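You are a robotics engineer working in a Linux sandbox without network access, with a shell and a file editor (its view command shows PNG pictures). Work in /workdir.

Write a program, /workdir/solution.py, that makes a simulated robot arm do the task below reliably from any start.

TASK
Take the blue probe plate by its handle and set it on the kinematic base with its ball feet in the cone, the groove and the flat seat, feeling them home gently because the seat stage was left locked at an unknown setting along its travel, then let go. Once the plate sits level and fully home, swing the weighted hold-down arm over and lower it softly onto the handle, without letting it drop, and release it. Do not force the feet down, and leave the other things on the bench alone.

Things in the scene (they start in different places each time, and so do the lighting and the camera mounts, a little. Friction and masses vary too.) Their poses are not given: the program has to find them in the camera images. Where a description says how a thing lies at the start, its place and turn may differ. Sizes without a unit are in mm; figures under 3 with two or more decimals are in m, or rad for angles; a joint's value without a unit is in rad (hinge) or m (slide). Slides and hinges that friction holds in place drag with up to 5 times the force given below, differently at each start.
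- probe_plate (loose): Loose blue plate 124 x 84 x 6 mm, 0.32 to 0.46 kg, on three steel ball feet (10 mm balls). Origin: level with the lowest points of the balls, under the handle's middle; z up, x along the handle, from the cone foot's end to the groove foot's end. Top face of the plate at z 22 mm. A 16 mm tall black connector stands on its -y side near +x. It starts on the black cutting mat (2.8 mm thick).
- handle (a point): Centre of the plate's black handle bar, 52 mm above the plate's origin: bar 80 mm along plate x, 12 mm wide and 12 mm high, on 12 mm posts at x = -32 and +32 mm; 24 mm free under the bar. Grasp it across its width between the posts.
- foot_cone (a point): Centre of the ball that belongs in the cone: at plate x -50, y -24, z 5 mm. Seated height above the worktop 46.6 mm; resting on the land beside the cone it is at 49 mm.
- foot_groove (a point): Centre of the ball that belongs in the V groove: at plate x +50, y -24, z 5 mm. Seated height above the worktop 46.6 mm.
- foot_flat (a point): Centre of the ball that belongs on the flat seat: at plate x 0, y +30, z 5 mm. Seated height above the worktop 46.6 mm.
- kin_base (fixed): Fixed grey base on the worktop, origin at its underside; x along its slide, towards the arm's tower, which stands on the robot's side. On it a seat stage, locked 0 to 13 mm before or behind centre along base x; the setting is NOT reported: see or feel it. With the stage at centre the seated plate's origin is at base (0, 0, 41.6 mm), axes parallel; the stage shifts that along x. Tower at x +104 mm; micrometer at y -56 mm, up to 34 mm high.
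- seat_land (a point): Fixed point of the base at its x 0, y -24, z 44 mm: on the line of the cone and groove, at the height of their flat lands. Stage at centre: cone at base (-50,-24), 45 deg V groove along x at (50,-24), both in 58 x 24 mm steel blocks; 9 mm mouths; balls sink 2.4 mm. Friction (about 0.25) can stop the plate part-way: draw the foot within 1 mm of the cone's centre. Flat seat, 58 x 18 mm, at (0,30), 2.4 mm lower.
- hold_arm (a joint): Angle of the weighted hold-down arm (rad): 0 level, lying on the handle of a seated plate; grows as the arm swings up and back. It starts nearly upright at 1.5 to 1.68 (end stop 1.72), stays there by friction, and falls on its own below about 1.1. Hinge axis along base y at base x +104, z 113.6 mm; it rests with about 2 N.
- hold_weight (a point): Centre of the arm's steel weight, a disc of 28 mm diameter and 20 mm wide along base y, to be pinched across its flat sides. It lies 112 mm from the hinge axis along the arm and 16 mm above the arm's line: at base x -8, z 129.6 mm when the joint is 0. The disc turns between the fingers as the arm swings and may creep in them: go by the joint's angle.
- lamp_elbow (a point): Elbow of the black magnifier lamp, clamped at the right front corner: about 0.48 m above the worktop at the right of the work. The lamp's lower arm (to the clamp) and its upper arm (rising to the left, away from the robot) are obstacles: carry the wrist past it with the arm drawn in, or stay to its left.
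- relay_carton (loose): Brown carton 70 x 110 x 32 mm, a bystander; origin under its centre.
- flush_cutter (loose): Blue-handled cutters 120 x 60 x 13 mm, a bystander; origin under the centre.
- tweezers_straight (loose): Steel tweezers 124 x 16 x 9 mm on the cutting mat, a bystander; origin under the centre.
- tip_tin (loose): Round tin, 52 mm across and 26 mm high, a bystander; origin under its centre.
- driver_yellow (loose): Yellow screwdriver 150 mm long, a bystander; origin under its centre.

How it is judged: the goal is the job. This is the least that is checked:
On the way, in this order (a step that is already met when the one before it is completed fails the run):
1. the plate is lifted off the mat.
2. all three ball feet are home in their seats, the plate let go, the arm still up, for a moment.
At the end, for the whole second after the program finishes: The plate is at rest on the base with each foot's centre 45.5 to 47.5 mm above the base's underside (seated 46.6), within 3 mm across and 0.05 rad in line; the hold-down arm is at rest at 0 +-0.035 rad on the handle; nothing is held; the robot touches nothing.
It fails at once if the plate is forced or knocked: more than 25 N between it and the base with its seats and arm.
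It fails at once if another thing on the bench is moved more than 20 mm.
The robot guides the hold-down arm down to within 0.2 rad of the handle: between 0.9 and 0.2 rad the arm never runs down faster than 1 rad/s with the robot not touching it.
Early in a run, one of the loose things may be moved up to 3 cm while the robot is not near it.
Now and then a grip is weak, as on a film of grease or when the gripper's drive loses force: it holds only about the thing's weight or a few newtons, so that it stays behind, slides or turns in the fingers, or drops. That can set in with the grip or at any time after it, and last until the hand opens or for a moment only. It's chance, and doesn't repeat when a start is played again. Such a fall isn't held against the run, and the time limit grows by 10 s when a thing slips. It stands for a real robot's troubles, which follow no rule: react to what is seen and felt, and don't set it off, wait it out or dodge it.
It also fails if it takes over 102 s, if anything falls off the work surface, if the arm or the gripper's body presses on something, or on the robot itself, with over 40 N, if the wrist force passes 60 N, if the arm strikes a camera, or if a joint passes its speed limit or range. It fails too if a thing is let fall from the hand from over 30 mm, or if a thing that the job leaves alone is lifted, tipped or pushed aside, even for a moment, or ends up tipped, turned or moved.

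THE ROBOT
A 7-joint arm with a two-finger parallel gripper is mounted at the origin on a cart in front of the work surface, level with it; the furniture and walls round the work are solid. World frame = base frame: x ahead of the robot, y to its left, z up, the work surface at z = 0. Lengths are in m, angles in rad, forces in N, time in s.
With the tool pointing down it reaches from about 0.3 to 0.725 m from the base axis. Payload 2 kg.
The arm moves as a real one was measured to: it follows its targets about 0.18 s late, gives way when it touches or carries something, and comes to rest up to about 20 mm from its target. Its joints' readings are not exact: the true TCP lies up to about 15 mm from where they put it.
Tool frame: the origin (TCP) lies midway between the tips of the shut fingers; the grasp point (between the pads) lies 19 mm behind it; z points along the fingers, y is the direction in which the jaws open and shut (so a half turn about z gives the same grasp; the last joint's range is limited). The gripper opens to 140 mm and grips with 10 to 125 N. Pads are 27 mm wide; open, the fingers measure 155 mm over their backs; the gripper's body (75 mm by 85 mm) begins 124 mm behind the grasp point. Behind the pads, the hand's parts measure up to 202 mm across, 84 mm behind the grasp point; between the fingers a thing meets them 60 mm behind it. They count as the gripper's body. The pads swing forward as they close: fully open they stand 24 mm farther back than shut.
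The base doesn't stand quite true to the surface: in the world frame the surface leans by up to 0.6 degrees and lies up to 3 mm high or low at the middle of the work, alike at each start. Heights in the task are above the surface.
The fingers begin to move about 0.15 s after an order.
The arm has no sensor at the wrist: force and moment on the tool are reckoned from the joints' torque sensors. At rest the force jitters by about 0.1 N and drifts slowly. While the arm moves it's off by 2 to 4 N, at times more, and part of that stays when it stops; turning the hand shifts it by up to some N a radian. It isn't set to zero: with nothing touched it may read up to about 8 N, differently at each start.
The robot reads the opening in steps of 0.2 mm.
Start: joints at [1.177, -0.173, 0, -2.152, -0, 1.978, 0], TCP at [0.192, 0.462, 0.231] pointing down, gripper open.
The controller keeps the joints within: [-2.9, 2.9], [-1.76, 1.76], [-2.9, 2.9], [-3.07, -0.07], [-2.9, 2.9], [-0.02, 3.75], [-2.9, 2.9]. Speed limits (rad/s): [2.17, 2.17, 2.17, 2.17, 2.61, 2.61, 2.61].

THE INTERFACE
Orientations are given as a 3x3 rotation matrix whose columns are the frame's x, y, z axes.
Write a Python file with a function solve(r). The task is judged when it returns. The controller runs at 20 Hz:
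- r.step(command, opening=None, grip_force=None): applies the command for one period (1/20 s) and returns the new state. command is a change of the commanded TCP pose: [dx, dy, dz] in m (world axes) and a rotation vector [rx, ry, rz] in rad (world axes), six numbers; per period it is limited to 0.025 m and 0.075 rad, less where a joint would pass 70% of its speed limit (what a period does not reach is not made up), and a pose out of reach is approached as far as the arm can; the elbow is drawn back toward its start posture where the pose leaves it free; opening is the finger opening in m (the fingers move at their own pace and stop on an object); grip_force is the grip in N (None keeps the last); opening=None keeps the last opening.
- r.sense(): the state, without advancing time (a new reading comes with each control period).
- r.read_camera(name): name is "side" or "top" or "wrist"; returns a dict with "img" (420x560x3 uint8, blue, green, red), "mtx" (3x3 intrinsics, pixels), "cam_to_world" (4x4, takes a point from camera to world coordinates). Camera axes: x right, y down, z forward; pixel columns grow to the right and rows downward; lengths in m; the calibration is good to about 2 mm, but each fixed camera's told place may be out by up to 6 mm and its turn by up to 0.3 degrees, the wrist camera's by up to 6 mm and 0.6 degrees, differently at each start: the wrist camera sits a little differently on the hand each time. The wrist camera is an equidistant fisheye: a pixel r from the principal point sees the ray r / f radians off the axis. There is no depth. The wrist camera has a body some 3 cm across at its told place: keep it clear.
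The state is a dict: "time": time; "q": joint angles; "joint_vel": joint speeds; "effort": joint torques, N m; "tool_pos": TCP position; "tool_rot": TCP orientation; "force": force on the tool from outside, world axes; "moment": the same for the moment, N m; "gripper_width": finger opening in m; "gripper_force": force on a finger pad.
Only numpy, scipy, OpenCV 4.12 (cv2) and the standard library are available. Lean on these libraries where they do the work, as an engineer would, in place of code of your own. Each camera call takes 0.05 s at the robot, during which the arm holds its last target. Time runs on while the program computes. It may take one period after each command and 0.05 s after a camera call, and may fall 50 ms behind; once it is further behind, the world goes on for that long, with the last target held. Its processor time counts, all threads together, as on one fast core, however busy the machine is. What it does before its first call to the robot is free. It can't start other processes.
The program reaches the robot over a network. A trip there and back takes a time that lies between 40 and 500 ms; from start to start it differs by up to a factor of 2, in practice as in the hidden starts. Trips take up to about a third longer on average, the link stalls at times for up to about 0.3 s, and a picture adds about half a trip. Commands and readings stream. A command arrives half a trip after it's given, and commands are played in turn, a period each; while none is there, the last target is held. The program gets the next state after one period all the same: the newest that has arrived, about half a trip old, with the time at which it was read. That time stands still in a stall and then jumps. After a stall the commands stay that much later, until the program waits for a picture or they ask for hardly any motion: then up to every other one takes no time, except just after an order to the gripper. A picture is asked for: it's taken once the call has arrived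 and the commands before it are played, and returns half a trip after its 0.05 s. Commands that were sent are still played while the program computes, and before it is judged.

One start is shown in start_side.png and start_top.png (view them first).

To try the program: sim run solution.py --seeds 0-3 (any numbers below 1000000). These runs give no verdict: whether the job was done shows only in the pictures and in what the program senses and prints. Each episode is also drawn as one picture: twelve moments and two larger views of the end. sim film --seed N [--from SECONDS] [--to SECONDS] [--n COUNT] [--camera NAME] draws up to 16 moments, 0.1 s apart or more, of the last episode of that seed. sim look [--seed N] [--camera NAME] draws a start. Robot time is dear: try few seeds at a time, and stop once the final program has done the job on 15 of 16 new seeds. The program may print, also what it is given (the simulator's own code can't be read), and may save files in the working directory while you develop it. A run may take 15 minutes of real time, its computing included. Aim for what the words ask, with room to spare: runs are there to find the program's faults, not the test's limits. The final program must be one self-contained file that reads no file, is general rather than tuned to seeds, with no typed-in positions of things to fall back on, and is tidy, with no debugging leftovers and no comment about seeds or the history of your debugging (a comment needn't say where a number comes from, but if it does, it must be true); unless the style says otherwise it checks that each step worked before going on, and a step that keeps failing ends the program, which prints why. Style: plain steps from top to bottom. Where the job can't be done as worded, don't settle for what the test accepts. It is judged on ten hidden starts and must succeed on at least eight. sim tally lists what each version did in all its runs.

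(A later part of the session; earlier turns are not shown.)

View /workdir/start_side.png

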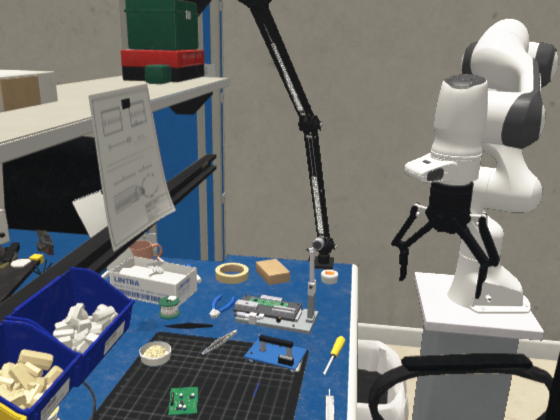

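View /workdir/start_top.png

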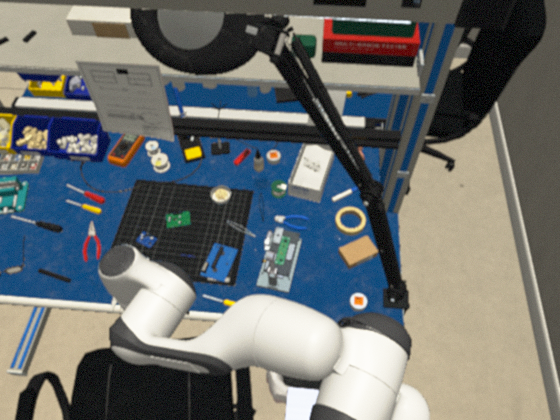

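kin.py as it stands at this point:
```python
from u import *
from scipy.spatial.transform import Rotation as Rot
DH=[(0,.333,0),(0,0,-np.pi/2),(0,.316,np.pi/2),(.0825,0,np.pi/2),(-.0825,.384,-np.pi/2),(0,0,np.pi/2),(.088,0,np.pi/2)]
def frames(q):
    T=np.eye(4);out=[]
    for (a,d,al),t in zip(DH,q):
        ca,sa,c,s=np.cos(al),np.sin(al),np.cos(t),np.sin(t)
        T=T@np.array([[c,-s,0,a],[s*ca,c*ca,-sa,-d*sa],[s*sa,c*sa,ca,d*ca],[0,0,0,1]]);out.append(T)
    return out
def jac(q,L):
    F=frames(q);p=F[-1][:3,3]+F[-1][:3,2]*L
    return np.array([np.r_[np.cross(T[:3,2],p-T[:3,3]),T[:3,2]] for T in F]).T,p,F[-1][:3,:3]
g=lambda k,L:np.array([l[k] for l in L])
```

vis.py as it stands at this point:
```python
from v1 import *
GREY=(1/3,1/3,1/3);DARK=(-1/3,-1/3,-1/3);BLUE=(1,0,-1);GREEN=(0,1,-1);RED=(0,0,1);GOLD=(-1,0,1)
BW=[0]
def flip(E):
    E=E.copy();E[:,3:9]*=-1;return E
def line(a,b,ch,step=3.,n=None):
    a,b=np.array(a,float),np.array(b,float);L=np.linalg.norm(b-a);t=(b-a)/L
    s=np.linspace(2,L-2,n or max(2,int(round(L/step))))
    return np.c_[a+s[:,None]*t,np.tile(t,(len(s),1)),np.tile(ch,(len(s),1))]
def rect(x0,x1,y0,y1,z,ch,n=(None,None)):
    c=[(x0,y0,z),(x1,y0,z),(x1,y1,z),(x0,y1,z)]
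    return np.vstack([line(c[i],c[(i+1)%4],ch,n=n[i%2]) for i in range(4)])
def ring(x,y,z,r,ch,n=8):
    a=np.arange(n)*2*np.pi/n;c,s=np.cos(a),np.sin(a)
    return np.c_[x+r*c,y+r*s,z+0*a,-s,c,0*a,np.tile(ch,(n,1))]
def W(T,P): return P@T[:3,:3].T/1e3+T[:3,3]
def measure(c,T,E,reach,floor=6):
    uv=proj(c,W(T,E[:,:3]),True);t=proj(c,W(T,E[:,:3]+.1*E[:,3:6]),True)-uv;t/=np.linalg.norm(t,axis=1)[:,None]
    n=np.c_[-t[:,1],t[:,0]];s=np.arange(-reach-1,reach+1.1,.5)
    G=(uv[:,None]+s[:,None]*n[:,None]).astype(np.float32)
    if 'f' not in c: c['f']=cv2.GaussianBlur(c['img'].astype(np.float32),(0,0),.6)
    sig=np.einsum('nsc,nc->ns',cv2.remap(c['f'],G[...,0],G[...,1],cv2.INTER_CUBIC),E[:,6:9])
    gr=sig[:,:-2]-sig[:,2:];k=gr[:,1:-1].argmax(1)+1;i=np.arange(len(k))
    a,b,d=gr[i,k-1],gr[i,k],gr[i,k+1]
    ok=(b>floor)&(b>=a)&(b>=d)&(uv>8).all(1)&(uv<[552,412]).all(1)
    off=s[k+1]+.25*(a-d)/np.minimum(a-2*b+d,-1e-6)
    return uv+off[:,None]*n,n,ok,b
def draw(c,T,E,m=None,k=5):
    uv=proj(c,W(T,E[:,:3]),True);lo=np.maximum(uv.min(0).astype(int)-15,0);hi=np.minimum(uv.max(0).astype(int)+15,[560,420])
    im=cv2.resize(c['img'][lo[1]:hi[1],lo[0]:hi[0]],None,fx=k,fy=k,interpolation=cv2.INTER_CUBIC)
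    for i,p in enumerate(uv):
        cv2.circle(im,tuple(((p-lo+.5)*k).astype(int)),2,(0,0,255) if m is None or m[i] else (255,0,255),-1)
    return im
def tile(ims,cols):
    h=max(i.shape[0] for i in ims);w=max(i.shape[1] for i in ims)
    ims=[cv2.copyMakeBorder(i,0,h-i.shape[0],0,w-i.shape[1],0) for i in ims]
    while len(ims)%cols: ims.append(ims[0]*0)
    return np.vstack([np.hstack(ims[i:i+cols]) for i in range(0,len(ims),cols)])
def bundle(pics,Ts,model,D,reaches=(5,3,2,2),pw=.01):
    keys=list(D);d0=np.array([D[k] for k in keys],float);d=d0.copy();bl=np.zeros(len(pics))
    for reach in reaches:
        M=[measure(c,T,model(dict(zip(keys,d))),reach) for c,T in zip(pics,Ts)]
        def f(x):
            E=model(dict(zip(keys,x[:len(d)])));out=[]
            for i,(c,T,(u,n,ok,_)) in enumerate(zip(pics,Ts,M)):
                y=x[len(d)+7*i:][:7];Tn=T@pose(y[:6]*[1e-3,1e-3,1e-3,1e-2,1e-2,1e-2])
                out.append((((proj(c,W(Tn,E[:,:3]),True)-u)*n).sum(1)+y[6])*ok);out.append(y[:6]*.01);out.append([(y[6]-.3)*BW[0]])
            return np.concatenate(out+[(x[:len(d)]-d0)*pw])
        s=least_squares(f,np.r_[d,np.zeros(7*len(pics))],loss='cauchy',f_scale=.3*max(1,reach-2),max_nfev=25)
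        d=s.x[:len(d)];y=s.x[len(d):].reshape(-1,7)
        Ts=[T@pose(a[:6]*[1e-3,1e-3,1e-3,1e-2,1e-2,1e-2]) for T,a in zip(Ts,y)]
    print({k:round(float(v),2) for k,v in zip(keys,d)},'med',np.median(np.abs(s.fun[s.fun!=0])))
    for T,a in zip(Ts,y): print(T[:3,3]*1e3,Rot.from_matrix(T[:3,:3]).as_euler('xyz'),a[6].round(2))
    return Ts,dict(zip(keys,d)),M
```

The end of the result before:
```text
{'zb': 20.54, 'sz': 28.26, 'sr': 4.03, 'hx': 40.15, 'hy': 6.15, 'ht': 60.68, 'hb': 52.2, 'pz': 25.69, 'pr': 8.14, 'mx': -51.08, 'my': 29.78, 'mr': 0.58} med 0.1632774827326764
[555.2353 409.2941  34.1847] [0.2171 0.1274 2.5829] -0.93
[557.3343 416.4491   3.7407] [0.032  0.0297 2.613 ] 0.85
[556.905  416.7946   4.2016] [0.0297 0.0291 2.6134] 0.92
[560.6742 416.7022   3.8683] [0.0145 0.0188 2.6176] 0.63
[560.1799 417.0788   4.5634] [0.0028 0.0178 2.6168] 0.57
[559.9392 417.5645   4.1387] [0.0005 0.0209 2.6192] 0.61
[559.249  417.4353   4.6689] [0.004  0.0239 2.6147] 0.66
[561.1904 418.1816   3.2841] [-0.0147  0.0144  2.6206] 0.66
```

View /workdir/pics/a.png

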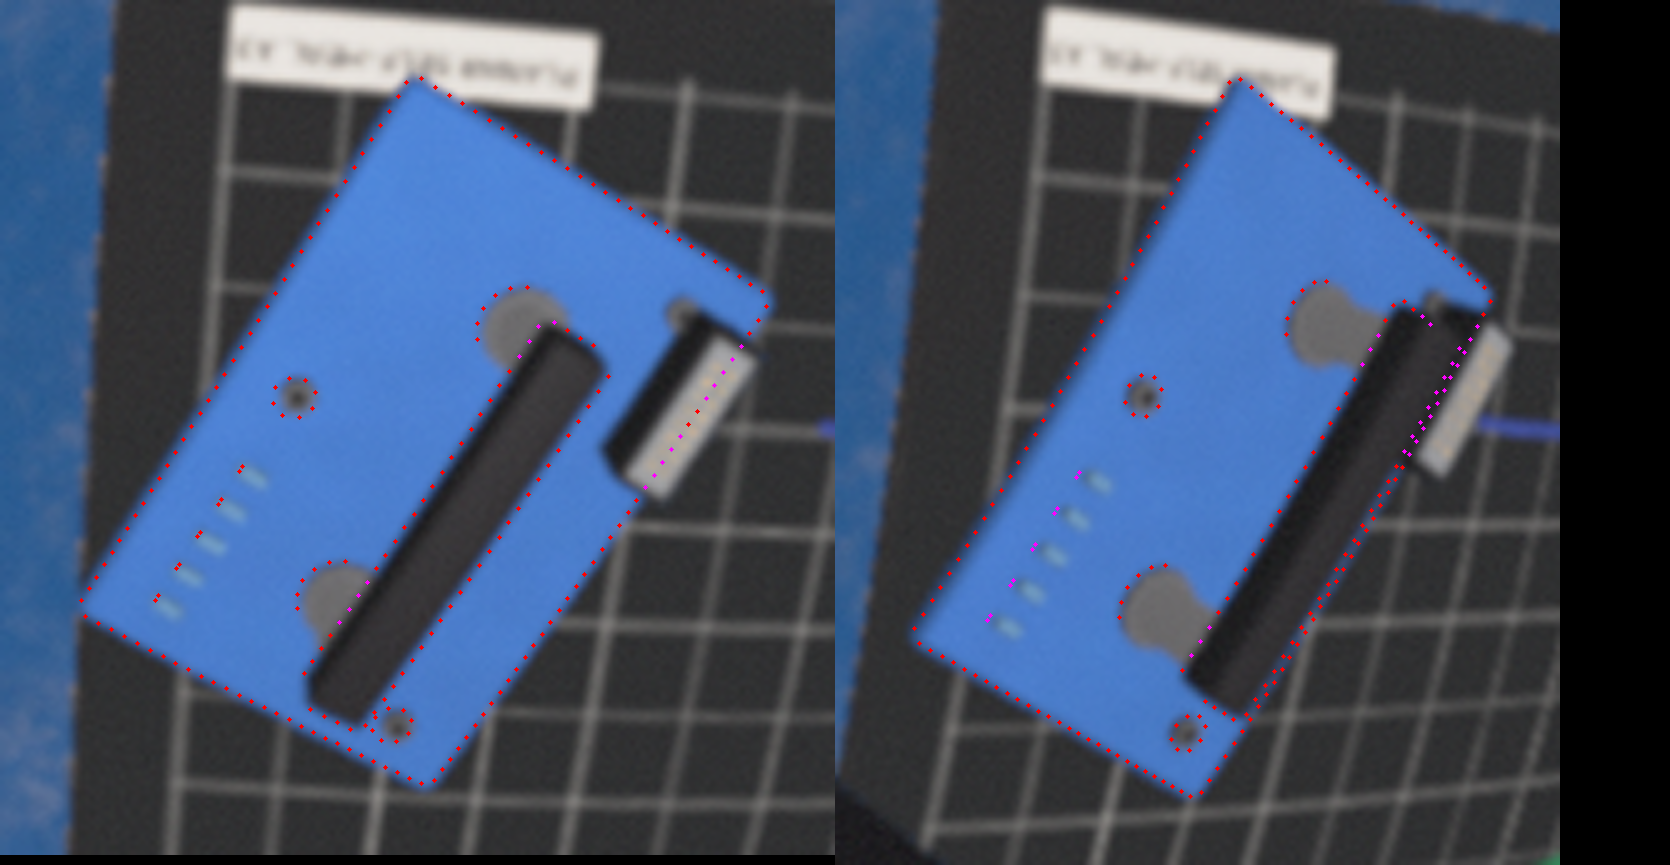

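```bash
cd /workdir; sed -i "s/c\['f'\]=cv2.GaussianBlur(c\['img'\].astype(np.float32),(0,0),.6)/c['f']=cv2.GaussianBlur(255*(c['img'].astype(np.float32)\/255)**GAM[0],(0,0),.6)/; s/^BW=\[0\]/BW=[0];GAM=[1]/" vis.py
cat > v6.py <<'E'
from vis import *
import vis
Ts0=pickle.load(open('d/Ts2.pkl','rb'))
def model(D):
    e=[rect(-79,-21,-36,-12,44,GREY),rect(21,79,-19.5,-12,44,GREY),rect(21,79,-36,-28.5,44,GREY),rect(-29,29,21,39,41.6,GREY),flip(ring(-50,-24,44,D['cr'],DARK,12))]
    e+=[ring(sx*D['wx'],y,D['wz'],D['wr'],RED) for sx in(-1,1) for y in (D['wy0'],D['wy1'])]
    e+=[ring(i*8,y,D['gz'],D['gr'],RED,4) for i in range(-3,4) for y in (D['gy0'],D['gy1'])]
    e+=[flip(ring(sx*x,D['sy'],44,D['sr'],DARK,4)) for sx in(-1,1) for x in (26,74)]
    e+=[rect(D['bx0'],D['bx1'],D['by0'],D['by1'],D['bz'],RED,(40,24))[20:]]
    e+=[rect(96-8,96+8,8,13,D['cz'],RED,(5,2))[[12,13]],rect(96-8,96+8,-13,-8,D['cz'],RED,(5,2))]
    return np.vstack(e)
D0=dict(cr=4.5,wx=47,wy0=-6.3,wy1=13.6,wz=41,wr=2.5,gy0=-1.4,gy1=8.6,gz=40,gr=1.5,sy=-31.5,sr=1.6,bx0=-94,bx1=106,by0=-53,by1=53,bz=11,cz=121.6)
for gm in (1,1.6,2.2):
    vis.GAM[0]=gm
    for p in pics: p.pop('f',None)
    Ts,D,M=bundle(pics,Ts0,model,D0,(2,2))
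pickle.dump(Ts,open('d/Ts3.pkl','wb'))
E
python3 v6.py
```

```text
{'cr': 4.39, 'wx': 47.02, 'wy0': -6.32, 'wy1': 13.52, 'wz': 41.09, 'wr': 2.26, 'gy0': -1.45, 'gy1': 8.59, 'gz': 40.2, 'gr': 1.34, 'sy': -31.52, 'sr': 1.68, 'bx0': -93.53, 'bx1': 105.62, 'by0': -52.91, 'by1': 52.55, 'bz': 11.84, 'cz': 121.57} med 0.12200735189384557
[501.974  181.8874   8.7481] [0.0021 0.0159 2.8627] 0.34
[501.1416 182.3832   8.3084] [0.0005 0.0174 2.8647] 0.27
[500.7805 182.6855   8.2913] [0.0009 0.0179 2.8652] 0.26
[505.4    181.0688   6.7418] [0.0073 0.0202 2.8655] 0.32
[504.9701 181.411    6.7594] [0.0068 0.0204 2.866 ] 0.31
[504.7826 181.5639   6.71  ] [0.0069 0.02   2.866 ] 0.31
[503.9766 181.9686   7.0195] [0.0031 0.0201 2.8659] 0.3
[505.6389 181.3571   6.2287] [0.007  0.0222 2.8662] 0.28
{'cr': 4.42, 'wx': 47.02, 'wy0': -6.35, 'wy1': 13.53, 'wz': 41.19, 'wr': 2.23, 'gy0': -1.45, 'gy1': 8.61, 'gz': 40.23, 'gr': 1.33, 'sy': -31.51, 'sr': 1.68, 'bx0': -93.57, 'bx1': 105.5, 'by0': -52.7, 'by1': 52.59, 'bz': 11.65, 'cz': 121.49} med 0.11507190347688938
[502.0001 181.6899   8.4615] [0.0031 0.0162 2.8631] 0.23
[501.1879 182.3529   8.1947] [-0.0001  0.0178  2.8652] 0.17
[500.8169 182.7218   8.227 ] [-0.0004  0.018   2.8652] 0.15
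[505.4364 181.0588   6.5351] [0.0066 0.0204 2.8656] 0.2
[504.9621 181.4426   6.7452] [0.0062 0.0203 2.866 ] 0.18
[504.7878 181.6038   6.7093] [0.0062 0.0205 2.866 ] 0.18
[504.0179 181.957    6.9153] [0.0027 0.0209 2.8662] 0.17
[505.6145 181.4223   6.173 ] [0.0059 0.0211 2.866 ] 0.15
{'cr': 4.43, 'wx': 47.02, 'wy0': -6.38, 'wy1': 13.53, 'wz': 41.22, 'wr': 2.21, 'gy0': -1.46, 'gy1': 8.59, 'gz': 40.27, 'gr': 1.33, 'sy': -31.49, 'sr': 1.67, 'bx0': -93.58, 'bx1': 105.38, 'by0': -52.55, 'by1': 52.61, 'bz': 11.5, 'cz': 121.45} med 0.10638781045737543
[502.0228 181.6154   8.2489] [0.0029 0.0166 2.8636] 0.14
[501.222  182.3243   8.1319] [-0.0003  0.0182  2.8654] 0.08
[500.8301 182.7029   8.1452] [-0.0008  0.018   2.8654] 0.05
[505.4156 181.0598   6.4665] [0.0064 0.0198 2.8655] 0.1
[504.9625 181.4431   6.7673] [0.0062 0.0206 2.866 ] 0.07
[504.7731 181.6299   6.7943] [0.0061 0.0208 2.8662] 0.07
[504.0345 181.9619   6.9479] [0.0028 0.0217 2.8665] 0.06
[505.6022 181.4641   6.2539] [0.0054 0.0211 2.8659] 0.03
```

```bash
cd /workdir; cat > v7.py <<'E'
from vis import *
import vis
vis.GAM[0]=2.2
Ts=pickle.load(open('d/Ts3.pkl','rb'))
NB=(-1,0,1)
def sil(x0,x1,y0,y1,zt,zb,ch,eye,n):
    c=[(x0,y0),(x1,y0),(x1,y1),(x0,y1)];vis=[eye[1]<y0,eye[0]>x1,eye[1]>y1,eye[0]<x0]
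    return np.vstack([line((*c[i],zb if vis[i] else zt),(*c[(i+1)%4],zb if vis[i] else zt),ch,n=n[i%2]) for i in range(4)])
T=pose(np.array([0.5575,0.417,0.007,0,0,2.615]));rel=np.linalg.inv(Ts[2])@T
eye=np.array([100,60,300])
def model(D):
    e=[sil(-D['lx'],D['lx'],-D['ly'],D['ly'],22,D['zb'],BLUE,eye,(40,28)),flip(sil(-D['hx'],D['hx'],-6,6,D['ht'],D['hb'],NB,eye,(26,4)))]
    e+=[flip(ring(x,y,D['sz'],D['sr'],NB)) for x,y in((0,30),(-50,-24))]
    e+=[flip(ring(x,0,D['pz'],D['pr'],NB,16)[1:7]) for x in(-32,32)]
    return np.vstack(e)
D=dict(x=rel[0,3]*1e3,y=rel[1,3]*1e3,z=2.8,a=np.arctan2(rel[1,0],rel[0,0])*100,lx=62,ly=42,zb=20,sz=23,sr=3.3,hx=40,ht=58,hb=46,pz=23,pr=8)
keys=list(D);d=d0=np.array([D[k] for k in keys],float)
PT=lambda D,i:Ts[i]@pose(np.array([D['x']/1e3,D['y']/1e3,D['z']/1e3,0,0,D['a']/100]))
I=range(8)
for reach in (6,4,3,2,2):
    D=dict(zip(keys,d));M=[measure(pics[i],PT(D,i),model(D),reach,10) for i in I]
    def f(x):
        D=dict(zip(keys,x));E=model(D)
        return np.concatenate([((proj(pics[i],W(PT(D,i),E[:,:3]),True)-M[i][0])*M[i][1]).sum(1)*M[i][2] for i in I]+[(x-d0)*.02])
    s=least_squares(f,d,loss='cauchy',f_scale=.3*max(1,reach-2));d=s.x
D=dict(zip(keys,d));print({k:round(float(v),2) for k,v in D.items()})
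R=s.fun[:-len(d)].reshape(8,-1);idx=np.cumsum([0,40,28,40,28,26,4,26,4,8,8,6,6])
print('      -y    +x    +y    -x | h-y h+x h+y h-x | s s p p')
for i in I: print(i,np.array([np.median(R[i,a:b][M[i][2][a:b]]) if M[i][2][a:b].any() else np.nan for a,b in zip(idx,idx[1:])]).round(2),(np.linalg.inv(PT(D,i))@pics[i]['cam_to_world'])[:3,3].round(3))
E
python3 v7.py
```

```text
{'x': 10.91, 'y': -241.35, 'z': -0.16, 'a': -24.85, 'lx': 61.6, 'ly': 42.1, 'zb': 23.48, 'sz': 27.9, 'sr': 3.5, 'hx': 39.89, 'ht': 60.77, 'hb': 51.9, 'pz': 25.7, 'pr': 7.76}
      -y    +x    +y    -x | h-y h+x h+y h-x | s s p p
0 [ 0.97   nan   nan   nan   nan   nan   nan   nan -1.82 -1.89   nan   nan] [0.08  0.092 0.472]
1 [ 1.4   0.04 -0.38 -0.02  0.16  0.41 -0.42 -0.93 -0.14 -0.14 -0.01 -0.09] [0.08  0.087 0.355]
2 [ 1.54 -0.11 -0.59 -0.01 -0.27  0.7  -0.16 -1.26 -0.09 -0.34  0.15  0.24] [0.08  0.088 0.317]
3 [-0.03 -0.03  0.23 -0.13  0.45  0.83 -0.49   nan -0.21   nan -0.34 -0.29] [-0.009  0.181  0.365]
4 [-0.08  0.08  0.18 -0.17  0.26  0.69 -0.15   nan -0.04   nan   nan -0.34] [-0.006  0.186  0.318]
5 [-0.05  0.    0.16  0.74  0.17  0.61  0.02 -0.36 -0.03  0.19 -0.05 -0.1 ] [-0.006  0.186  0.299]
6 [ 0.5   0.27 -0.31 -0.1  -0.21  0.42  0.22 -0.5   0.05  0.02  0.21  0.03] [0.008 0.168 0.297]
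7 [-0.9   0.01  0.12 -0.02 -0.96  0.22  0.34 -0.05  0.15  0.18  0.09  0.07] [-0.023  0.207  0.294]
```

```bash
cd /workdir; cat > fake.py <<'E'
from kin import *
LK=[(4.97,(0.0039,0.0021,-0.0476),(.70,.70,.009)),(.647,(-.003,-.029,.0035),(.008,.028,.026)),(3.23,(.0275,.039,-.0665),(.037,.036,.011)),(3.59,(-.053,.104,.027),(.026,.02,.028)),(1.226,(-.012,.041,-.038),(.036,.029,.009)),(1.667,(.06,-.014,-.0105),(.002,.004,.005)),(1.8,(.005,0,.13),(.03,.03,.007))]
def mass(q):
    F=frames(q);M=np.eye(7)*.1
    for i,(m,c,I) in enumerate(LK):
        p=F[i][:3,:3]@c+F[i][:3,3];Jv=np.zeros((3,7));Jw=np.zeros((3,7))
        for j in range(i+1): Jw[:,j]=F[j][:3,2];Jv[:,j]=np.cross(F[j][:3,2],p-F[j][:3,3])
        M+=m*Jv.T@Jv+Jw.T@F[i][:3,:3]@np.diag(I)@F[i][:3,:3].T@Jw
    return M
class Fake:
    def __init__(s,fr=(.7,1.1,.6,1.0,.65,.86,.45),bias=(0,0,0,0,0,0,0),delay=2,q0=None,seed=0,stall=0.):
        s.q=np.array([1.177,-0.173,0,-2.152,0,1.978,0]) if q0 is None else np.array(q0,float);s.qd=s.q.copy();s.v=np.zeros(7);s.t=0
        s.fr=np.array(fr);s.bias=np.array(bias,float);s.hist=[s.state()]*(delay+1);s.delay=delay;s.rng=np.random.default_rng(seed);s.stall=stall;s.fz=np.zeros(7);s.ext=np.zeros(6);s.true=[]
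    def state(s):
        J,p,R=jac(s.q,.3509);return dict(time=s.t,q=s.q.copy(),joint_vel=s.v.copy(),tool_pos=p,tool_rot=R,force=np.zeros(3),gripper_width=.14,gripper_force=0)
    def sense(s): return s.hist[-1-s.delay]
    def step(s,c,opening=None,grip_force=None):
        c=np.array(c,float);J,p,R=jac(s.qd,.3509);p=p+c[:3];R=Rot.from_rotvec(c[3:]).as_matrix()@R
        old=s.qd;qd=s.qd+(np.eye(7)-np.linalg.pinv(J)@J)[:,2]*(-.033*s.qd[2])
        for _ in range(2):
            J,a,B=jac(qd,.3509);qd=qd+np.linalg.pinv(J)@np.r_[p-a,Rot.from_matrix(R@B.T).as_rotvec()]
        s.qd=qd;Jf=jac(s.q,.107)[0];Jt=jac(s.q,.3509)[0]
        K=np.diag([40,30,50,25,35,25,10.])+Jf.T@np.diag([400]*3+[15]*3)@Jf;D=np.diag([4,6,5,5,3,2,1.])+Jf.T@np.diag([37]*3+[2]*3)@Jf
        n=6;h=.05/n;M=mass(s.q);A=np.linalg.inv(M+h*D)
        for k in range(n):
            tg=old+(qd-old)*(k+1)/n
            v=A@(M@s.v+h*(K@(tg-s.q)+s.bias+Jt.T@s.ext))+h*A@s.fz
            for it in range(6):
                for j in range(7):
                    nf=min(max(s.fz[j]-v[j]/(h*A[j,j]),-s.fr[j]),s.fr[j]);v=v+h*A[:,j]*(nf-s.fz[j]);s.fz[j]=nf
            s.v=v;s.q=s.q+h*v
        s.t+=.05;s.hist.append(s.state());return s.sense()
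if __name__=='__main__':
    o=pickle.load(open('d/e1_2.pkl','rb'));L=o['log']
    r=Fake(bias=(0,1.9,0,-.35,0,0,0),delay=2);P=np.array([0.192,0.462,0.231]);c,s_=np.cos(1.177),np.sin(1.177);R=np.array([[c,s_,0],[s_,-c,0],[0,0,-1.]]);S=[]
    for l in L:
        S.append(r.step(np.r_[l['P']-P,Rot.from_matrix(l['R']@R.T).as_rotvec()]));P,R=l['P'],l['R']
    t=np.arange(len(L))/20
    er=lambda S:np.c_[np.clip((g('tool_pos',S)-g('P',L))*1e3,-25,25),np.clip(Rot.from_matrix(g('tool_rot',S)@g('R',L).transpose(0,2,1)).as_rotvec(),-.04,.04)]
    a,b=er(L),er(S)
    plot('pics/a.png',t,[(str(j),np.c_[a[:,j],b[:,j]]) for j in range(6)])
E
python3 fake.py
```

View /workdir/pics/a.png

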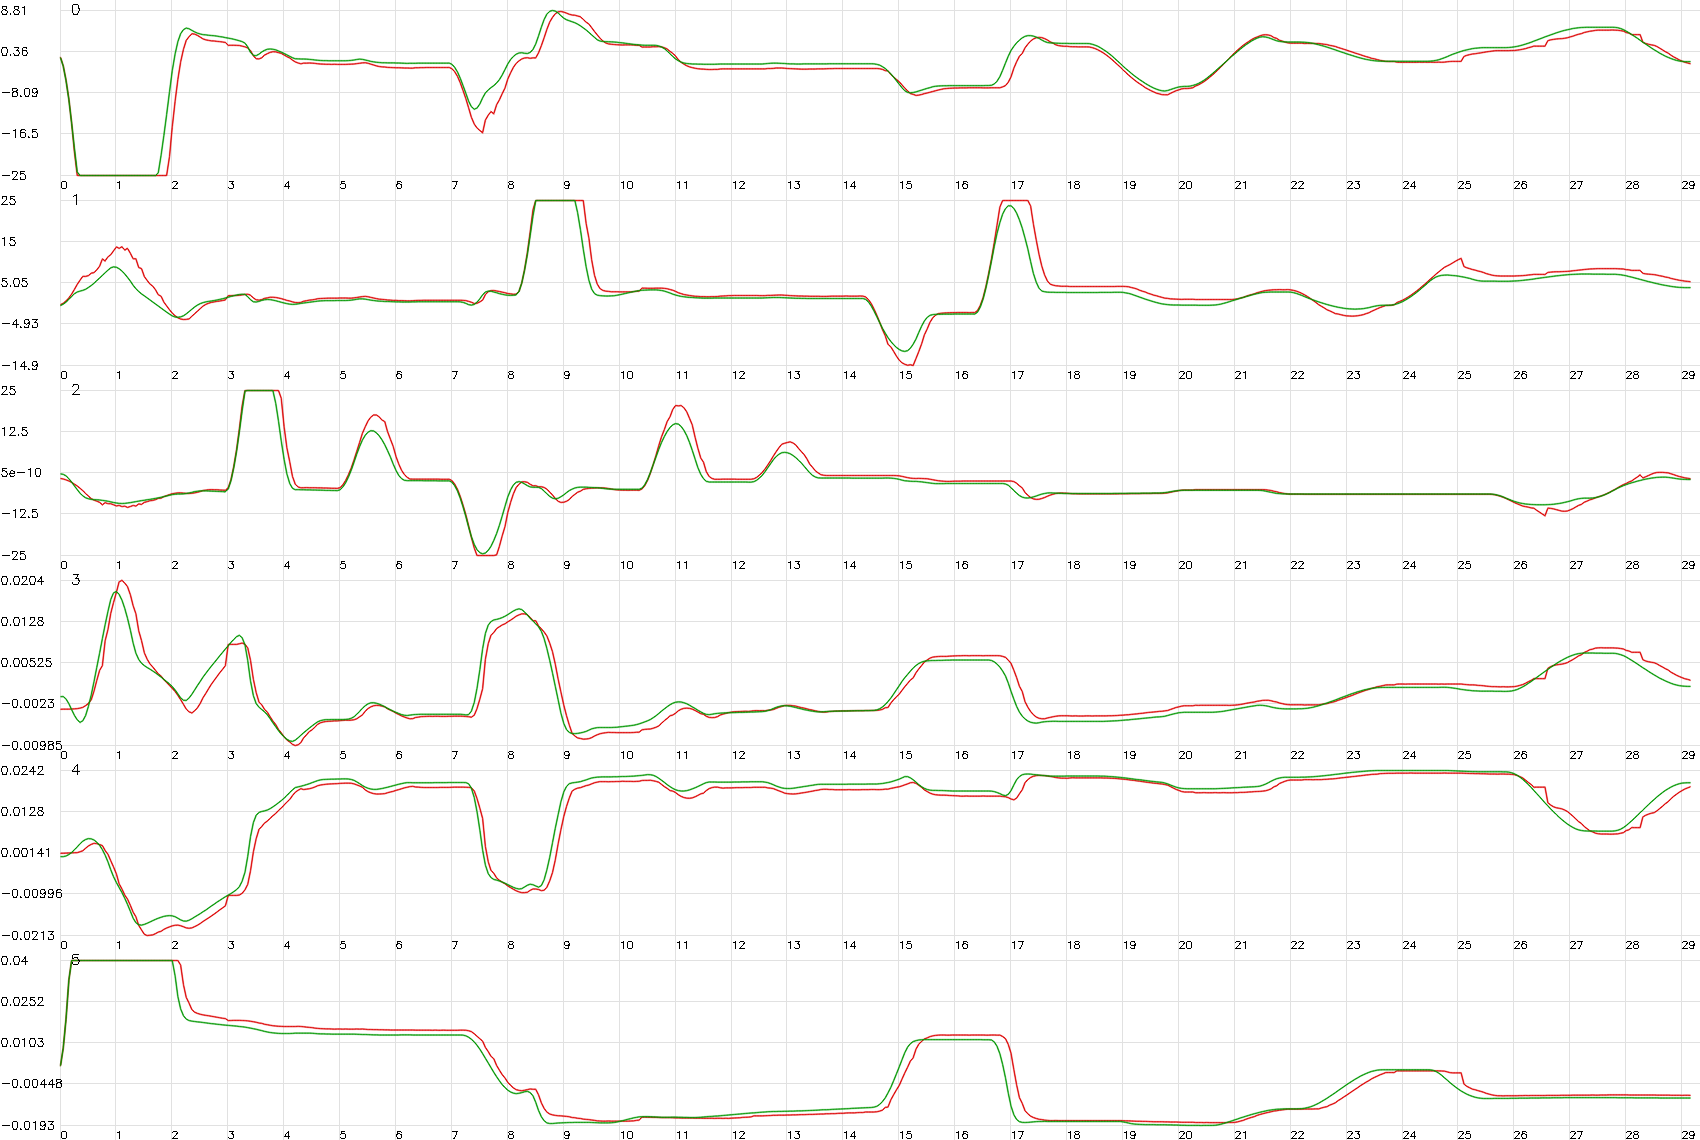

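```bash
cd /workdir; cat > c1.py <<'E'
from fake import *
import itertools,sys
from multiprocessing import Pool
FR=np.array([.7,1.1,.6,1.0,.65,.86,.45])
q0=np.array([.4,.32,0,-1.92,0,2.24,.4])
def stiff(q):
    Jf=jac(q,.107)[0];return np.diag([40,30,50,25,35,25,10.])+Jf.T@np.diag([400]*3+[15]*3)@Jf
J=jac(q0,.3509)[0];K=stiff(q0)
def run(a):
    sg,amp,pat,gain,seed=a
    rng=np.random.default_rng(seed)
    r=Fake(fr=FR*rng.uniform(.8,1.25,7),bias=(0,1.9+rng.normal()*.7,0,-.35+rng.normal()*.5,0,0,0),delay=int(rng.integers(3,6)),q0=q0)
    _,p0,R0=jac(q0,.3509);d=J@np.linalg.solve(K,FR*sg)*amp
    goal=np.r_[rng.normal(size=3)*.002,rng.normal(size=3)*.005];b=np.zeros(6);last=np.zeros(6);E=[];s=r.sense()
    for k in range(60):
        e=goal-np.r_[s['tool_pos']-p0,Rot.from_matrix(s['tool_rot']@R0.T).as_rotvec()];E.append(e)
        if k>6: b+=gain*e
        c=goal+b+d*pat[k%len(pat)];s=r.step(c-last);last=c
    E=np.array(E);n=lambda X:(np.linalg.norm(X[:,:3],axis=1).max()*1e3,np.linalg.norm(X[:,3:],axis=1).max()*1e3)
    return (*n(E[30:34]),*n(E[44:48]),*n(E[56:]),np.ptp(E[56:,:3],axis=0).max()*1e3)
if __name__=='__main__':
    for s in itertools.product((1,-1),repeat=4):
        sg=np.array([1,1,1,s[0],s[1],s[2],s[3]]);d=J@np.linalg.solve(K,FR*sg);print(sg,d*1e3,(K@np.linalg.pinv(J)@d/FR).round(2))
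    with Pool(4) as P:
      for sg in ([1,1,1,-1,1,-1,-1],):
        for pat,amps in (((1,-1),(0,1,1.4,1.8)),((1,1,-1,-1),(.8,1,1.2,1.4)),((1,0,-1,0),(1.2,1.5))):
            for amp in amps:
                for gain in (.06,.1):
                    o=np.array(P.map(run,[(np.array(sg),amp,pat,gain,i) for i in range(8)]));print(pat,amp,gain,o.mean(0).round(2),o.max(0).round(1))
E
OMP_NUM_THREADS=1 python3 c1.py
```

```text
[1 1 1 1 1 1 1] [  7.9799   9.088   -2.9209  13.4077 -11.1185 -18.4923] [0.94 1.   1.09 1.   0.98 1.   1.01]
[ 1  1  1  1  1  1 -1] [ 8.1473  8.6921 -2.9209 18.3528 -9.0277 14.3762] [ 0.59  1.    1.64  1.    0.83  1.   -0.95]
[ 1  1  1  1  1 -1  1] [ -1.1315   5.2357  -0.9075  -0.0179  20.6359 -18.4923] [ 0.94  1.    1.09  1.    0.98 -1.    1.01]
[ 1  1  1  1  1 -1 -1] [-0.9641  4.8399 -0.9075  4.9273 22.7267 14.3762] [ 0.59  1.    1.64  1.    0.83 -1.   -0.95]
[ 1  1  1  1 -1  1  1] [ 10.1428   3.9723  -2.9209  -6.3134 -19.4564 -11.2537] [ 1.36  1.    0.44  1.   -0.86  1.    0.96]
[ 1  1  1  1 -1  1 -1] [ 10.3101   3.5764  -2.9209  -1.3683 -17.3657  21.6149] [ 1.  1.  1.  1. -1.  1. -1.]
[ 1  1  1  1 -1 -1  1] [  1.0314   0.12    -0.9075 -19.739   12.298  -11.2537] [ 1.36  1.    0.44  1.   -0.86 -1.    0.96]
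[ 1  1  1  1 -1 -1 -1] [  1.1988  -0.2758  -0.9075 -14.7938  14.3888  21.6149] [ 1.  1.  1.  1. -1. -1. -1.]
[ 1  1  1 -1  1  1  1] [  1.2866   6.2581  -5.0046  13.5656 -11.4919 -18.4923] [ 0.94  1.    1.09 -1.    0.98  1.    1.01]
[ 1  1  1 -1  1  1 -1] [ 1.454   5.8622 -5.0046 18.5107 -9.4011 14.3762] [ 0.59  1.    1.64 -1.    0.83  1.   -0.95]
[ 1  1  1 -1  1 -1  1] [ -7.8248   2.4059  -2.9912   0.14    20.2625 -18.4923] [ 0.94  1.    1.09 -1.    0.98 -1.    1.01]
[ 1  1  1 -1  1 -1 -1] [-7.6574  2.01   -2.9912  5.0851 22.3533 14.3762] [ 0.59  1.    1.64 -1.    0.83 -1.   -0.95]
[ 1  1  1 -1 -1  1  1] [  3.4495   1.1424  -5.0046  -6.1555 -19.8298 -11.2537] [ 1.36  1.    0.44 -1.   -0.86  1.    0.96]
[ 1  1  1 -1 -1  1 -1] [  3.6169   0.7465  -5.0046  -1.2104 -17.7391  21.6149] [ 1.  1.  1. -1. -1.  1. -1.]
[ 1  1  1 -1 -1 -1  1] [ -5.6619  -2.7098  -2.9912 -19.5811  11.9246 -11.2537] [ 1.36  1.    0.44 -1.   -0.86 -1.    0.96]
[ 1  1  1 -1 -1 -1 -1] [ -5.4945  -3.1057  -2.9912 -14.6359  14.0154  21.6149] [ 1.  1.  1. -1. -1. -1. -1.]
(1, -1) 0 0.06 [3.04 7.72 2.41 5.67 2.08 4.56 0.2 ] [ 4.4 10.3  3.8  7.   3.7  6.6  0.4]
(1, -1) 0 0.1 [2.84 6.13 2.53 4.41 2.38 3.12 0.24] [4.9 7.6 4.6 8.2 4.4 4.6 0.8]
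(1, -1) 1 0.06 [3.06 4.82 3.03 3.01 2.67 2.88 0.19] [4.9 6.9 3.9 4.6 4.1 4.7 0.4]
(1, -1) 1 0.1 [3.26 4.06 2.88 4.43 2.48 4.27 0.34] [4.8 6.1 5.1 6.2 3.5 7.3 1.1]
(1, -1) 1.4 0.06 [3.54 2.41 3.36 3.03 2.74 3.24 0.21] [5.3 4.  4.6 4.5 4.5 4.6 0.4]
(1, -1) 1.4 0.1 [3.66 4.09 2.91 4.6  1.84 3.65 0.45] [5.  5.9 5.5 7.1 2.7 4.5 1.2]
(1, -1) 1.8 0.06 [3.93 2.04 3.23 2.56 2.15 2.18 0.25] [5.8 3.3 4.6 6.8 3.6 5.4 0.4]
(1, -1) 1.8 0.1 [3.9  4.5  2.26 3.31 1.07 2.64 0.4 ] [5.4 8.3 4.5 6.4 1.8 5.2 0.9]
(1, 1, -1, -1) 0.8 0.06 [3.42 3.97 3.12 2.49 2.64 2.74 0.32] [5.2 5.6 4.1 4.5 4.3 4.5 0.9]
(1, 1, -1, -1) 0.8 0.1 [3.57 4.02 2.91 4.45 2.02 3.62 0.61] [4.8 6.1 5.3 6.8 3.6 5.7 1.4]
(1, 1, -1, -1) 1 0.06 [3.87 2.37 3.36 2.89 2.49 2.76 0.56] [5.3 4.4 4.8 4.3 4.5 4.3 1. ]
(1, 1, -1, -1) 1 0.1 [3.84 4.44 2.68 4.35 1.34 2.9  0.79] [5.1 7.1 5.2 6.6 2.2 4.  1.4]
(1, 1, -1, -1) 1.2 0.06 [4.13 2.37 2.98 2.52 1.94 2.2  0.82] [5.5 3.9 4.5 6.3 3.2 5.6 1.1]
(1, 1, -1, -1) 1.2 0.1 [3.78 4.25 1.97 2.98 1.52 3.11 0.99] [5.6 9.  3.8 6.8 2.4 6.  1.4]
(1, 1, -1, -1) 1.4 0.06 [4.09 2.67 2.78 2.93 1.85 2.26 1.31] [5.6 5.6 4.1 5.8 2.8 2.9 1.6]
(1, 1, -1, -1) 1.4 0.1 [3.49 3.99 1.88 3.2  1.76 3.09 1.43] [ 5.3 10.3  2.8  4.6  3.8  4.8  1.7]
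(1, 0, -1, 0) 1.2 0.06 [3.53 3.16 3.33 2.92 2.78 3.26 0.37] [5.3 4.8 4.4 4.2 4.6 4.9 0.8]
(1, 0, -1, 0) 1.2 0.1 [3.63 4.04 2.95 4.75 1.89 3.81 0.62] [4.8 5.9 5.4 6.9 3.  4.5 1.6]
(1, 0, -1, 0) 1.5 0.06 [3.99 2.11 3.29 2.76 2.25 2.51 0.58] [5.5 3.4 4.8 5.6 4.  5.5 0.9]
(1, 0, -1, 0) 1.5 0.1 [3.89 4.46 2.41 3.81 1.23 3.14 0.71] [5.3 7.7 4.9 6.8 1.9 5.4 1.5]
```

```bash
cd /workdir; cat > c2.py <<'E'
from fake import *
from multiprocessing import Pool
FR=np.array([.7,1.1,.6,1.0,.65,.86,.45])
q0=np.array([.4,.32,0,-1.92,0,2.24,.4])
def stiff(q):
    Jf=jac(q,.107)[0];return np.diag([40,30,50,25,35,25,10.])+Jf.T@np.diag([400]*3+[15]*3)@Jf
J=jac(q0,.3509)[0];K=stiff(q0);C=J@np.linalg.inv(K);Jp=np.linalg.pinv(J)
A=[0,1,3,4,5,6]
def run(a):
    mode,par,seed=a
    rng=np.random.default_rng(seed)
    bias=np.array((0,1.9+rng.normal()*.5,0,-.35+rng.normal()*.3,0,0,0))
    r=Fake(fr=FR*rng.uniform(.8,1.25,7),bias=bias,delay=int(rng.integers(3,7)),q0=q0)
    _,p0,R0=jac(q0,.3509)
    b=C@np.array((0,-1.9,0,.35,0,0,0));last=np.zeros(6);E=[];s=r.sense()
    meas=lambda s:np.r_[s['tool_pos']-p0,Rot.from_matrix(s['tool_rot']@R0.T).as_rotvec()]
    goal=np.r_[rng.normal(size=3)*.002,rng.normal(size=3)*.005]
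    if mode=='A':
        gain,T,h=par
        u=Jp@np.r_[0,0,-h,0,0,0]+np.array([.006,0,.006,0,.012,0,.02]);ff=C@(FR*np.sign(u));U=J@u;goal=goal+U
        n=int(T*20);ref=lambda k:goal-U*(1-np.clip(k/n,0,1))**1.5
        for k in range(n+14):
            E.append(goal-meas(s))
            if 12<k<n+6: b=b+gain*(ref(k-7)-meas(s))
            c=ref(k)+b+ff;s=r.step(c-last);last=c
    else:
        gi,kp,f0,tol=par
        thr=np.array([-FR*f0,FR*f0]);Kd=np.diag(K)**.5*np.array([40,30,50,25,35,25,10.])**.5
        for k in range(60):
            e=goal-meas(s);E.append(e);eq=np.zeros(7);eq[A]=np.linalg.solve(J[:,A],e);v=s['joint_vel'].copy()
            eq[0]=eq[2]=eq[0]/2;v[0]=v[2]=(v[0]+v[2])/2
            eq=eq-v*.25
            w=(eq>0).astype(int);on=np.abs(eq)>tol;i=np.arange(7)
            thr[w,i]+=gi*np.sign(eq)*on*(np.abs(v)<.002)*FR*(k>5)
            tau=thr[w,i]*on+kp*Kd*eq
            c=goal+b+C@tau;s=r.step(c-last);last=c
    E=np.array(E);n=lambda X:(np.linalg.norm(X[:,:2],axis=1).max()*1e3,np.abs(X[:,2]).max()*1e3,np.linalg.norm(X[:,3:],axis=1).max()*1e3)
    return (*n(E[38:40]),*n(E[-2:]))
if __name__=='__main__':
    with Pool(4) as P:
        for mode,pars in (('A',[(g_,T,h) for g_ in(.06,.09) for T in (2,3) for h in (.015,.03)]),('B',[(gi,kp,f0,.0003) for gi in(.015,.04) for kp in (0,.7) for f0 in(.7,.9)])):
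            for par in pars:
                o=np.array(P.map(run,[(mode,par,i) for i in range(12)]));print(mode,par,o.mean(0).round(2),o.max(0).round(1))
E
OMP_NUM_THREADS=1 python3 c2.py
```

```text
A (0.06, 2, 0.015) [1.5  1.8  2.62 0.71 0.38 0.55] [2.6 3.4 5.  2.  1.  1. ]
A (0.06, 2, 0.03) [1.45 3.04 2.59 0.53 0.74 0.59] [2.2 3.3 4.9 1.8 1.8 1.1]
A (0.06, 3, 0.015) [3.74 5.34 7.17 0.47 0.28 0.37] [4.2 7.4 8.  1.3 0.6 0.8]
A (0.06, 3, 0.03) [ 3.74 10.12  7.15  0.34  0.44  0.4 ] [ 4.2 10.8  8.1  1.1  1.1  0.8]
A (0.09, 2, 0.015) [1.45 1.82 2.44 0.61 0.59 0.58] [2.5 2.8 5.  1.6 1.6 1.9]
A (0.09, 2, 0.03) [1.37 2.89 2.38 0.49 0.77 0.61] [2.2 3.6 4.9 1.5 1.9 2. ]
A (0.09, 3, 0.015) [3.72 5.5  6.99 0.4  0.28 0.36] [4.  7.7 7.6 0.9 0.9 0.8]
A (0.09, 3, 0.03) [ 3.69 10.03  6.89  0.26  0.36  0.4 ] [ 4.1 10.5  7.6  0.6  1.4  0.9]
B (0.015, 0, 0.7, 0.0003) [0.94 0.85 3.53 0.76 0.67 2.12] [2.3 1.6 6.2 1.7 1.9 3.8]
B (0.015, 0, 0.9, 0.0003) [0.96 0.76 1.64 0.81 0.71 1.85] [2.1 1.8 4.2 2.  1.8 2.8]
B (0.015, 0.7, 0.7, 0.0003) [1.95 0.98 2.24 3.03 2.21 6.19] [13.8  3.6  4.4 28.5 20.3 55.2]
B (0.015, 0.7, 0.9, 0.0003) [ 28.28   9.36 109.62 361.86 115.43 992.2 ] [  91.    31.   377.1 1091.9  419.7 3096.4]
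B (0.04, 0, 0.7, 0.0003) [0.98 0.62 2.66 0.88 0.46 2.73] [2.  1.7 5.5 2.1 1.5 4.3]
B (0.04, 0, 0.9, 0.0003) [0.77 0.8  2.05 0.99 0.76 3.49] [1.7 1.8 4.2 2.  2.3 5.7]
B (0.04, 0.7, 0.7, 0.0003) [ 2.19  0.84  4.01  6.91  3.88 23.84] [12.6  3.3 14.6 25.1 22.6 81.3]
B (0.04, 0.7, 0.9, 0.0003) [  28.94    9.65  113.36  355.62  205.68 1109.04] [  92.    31.6  380.5 1242.1  661.  3134. ]
```

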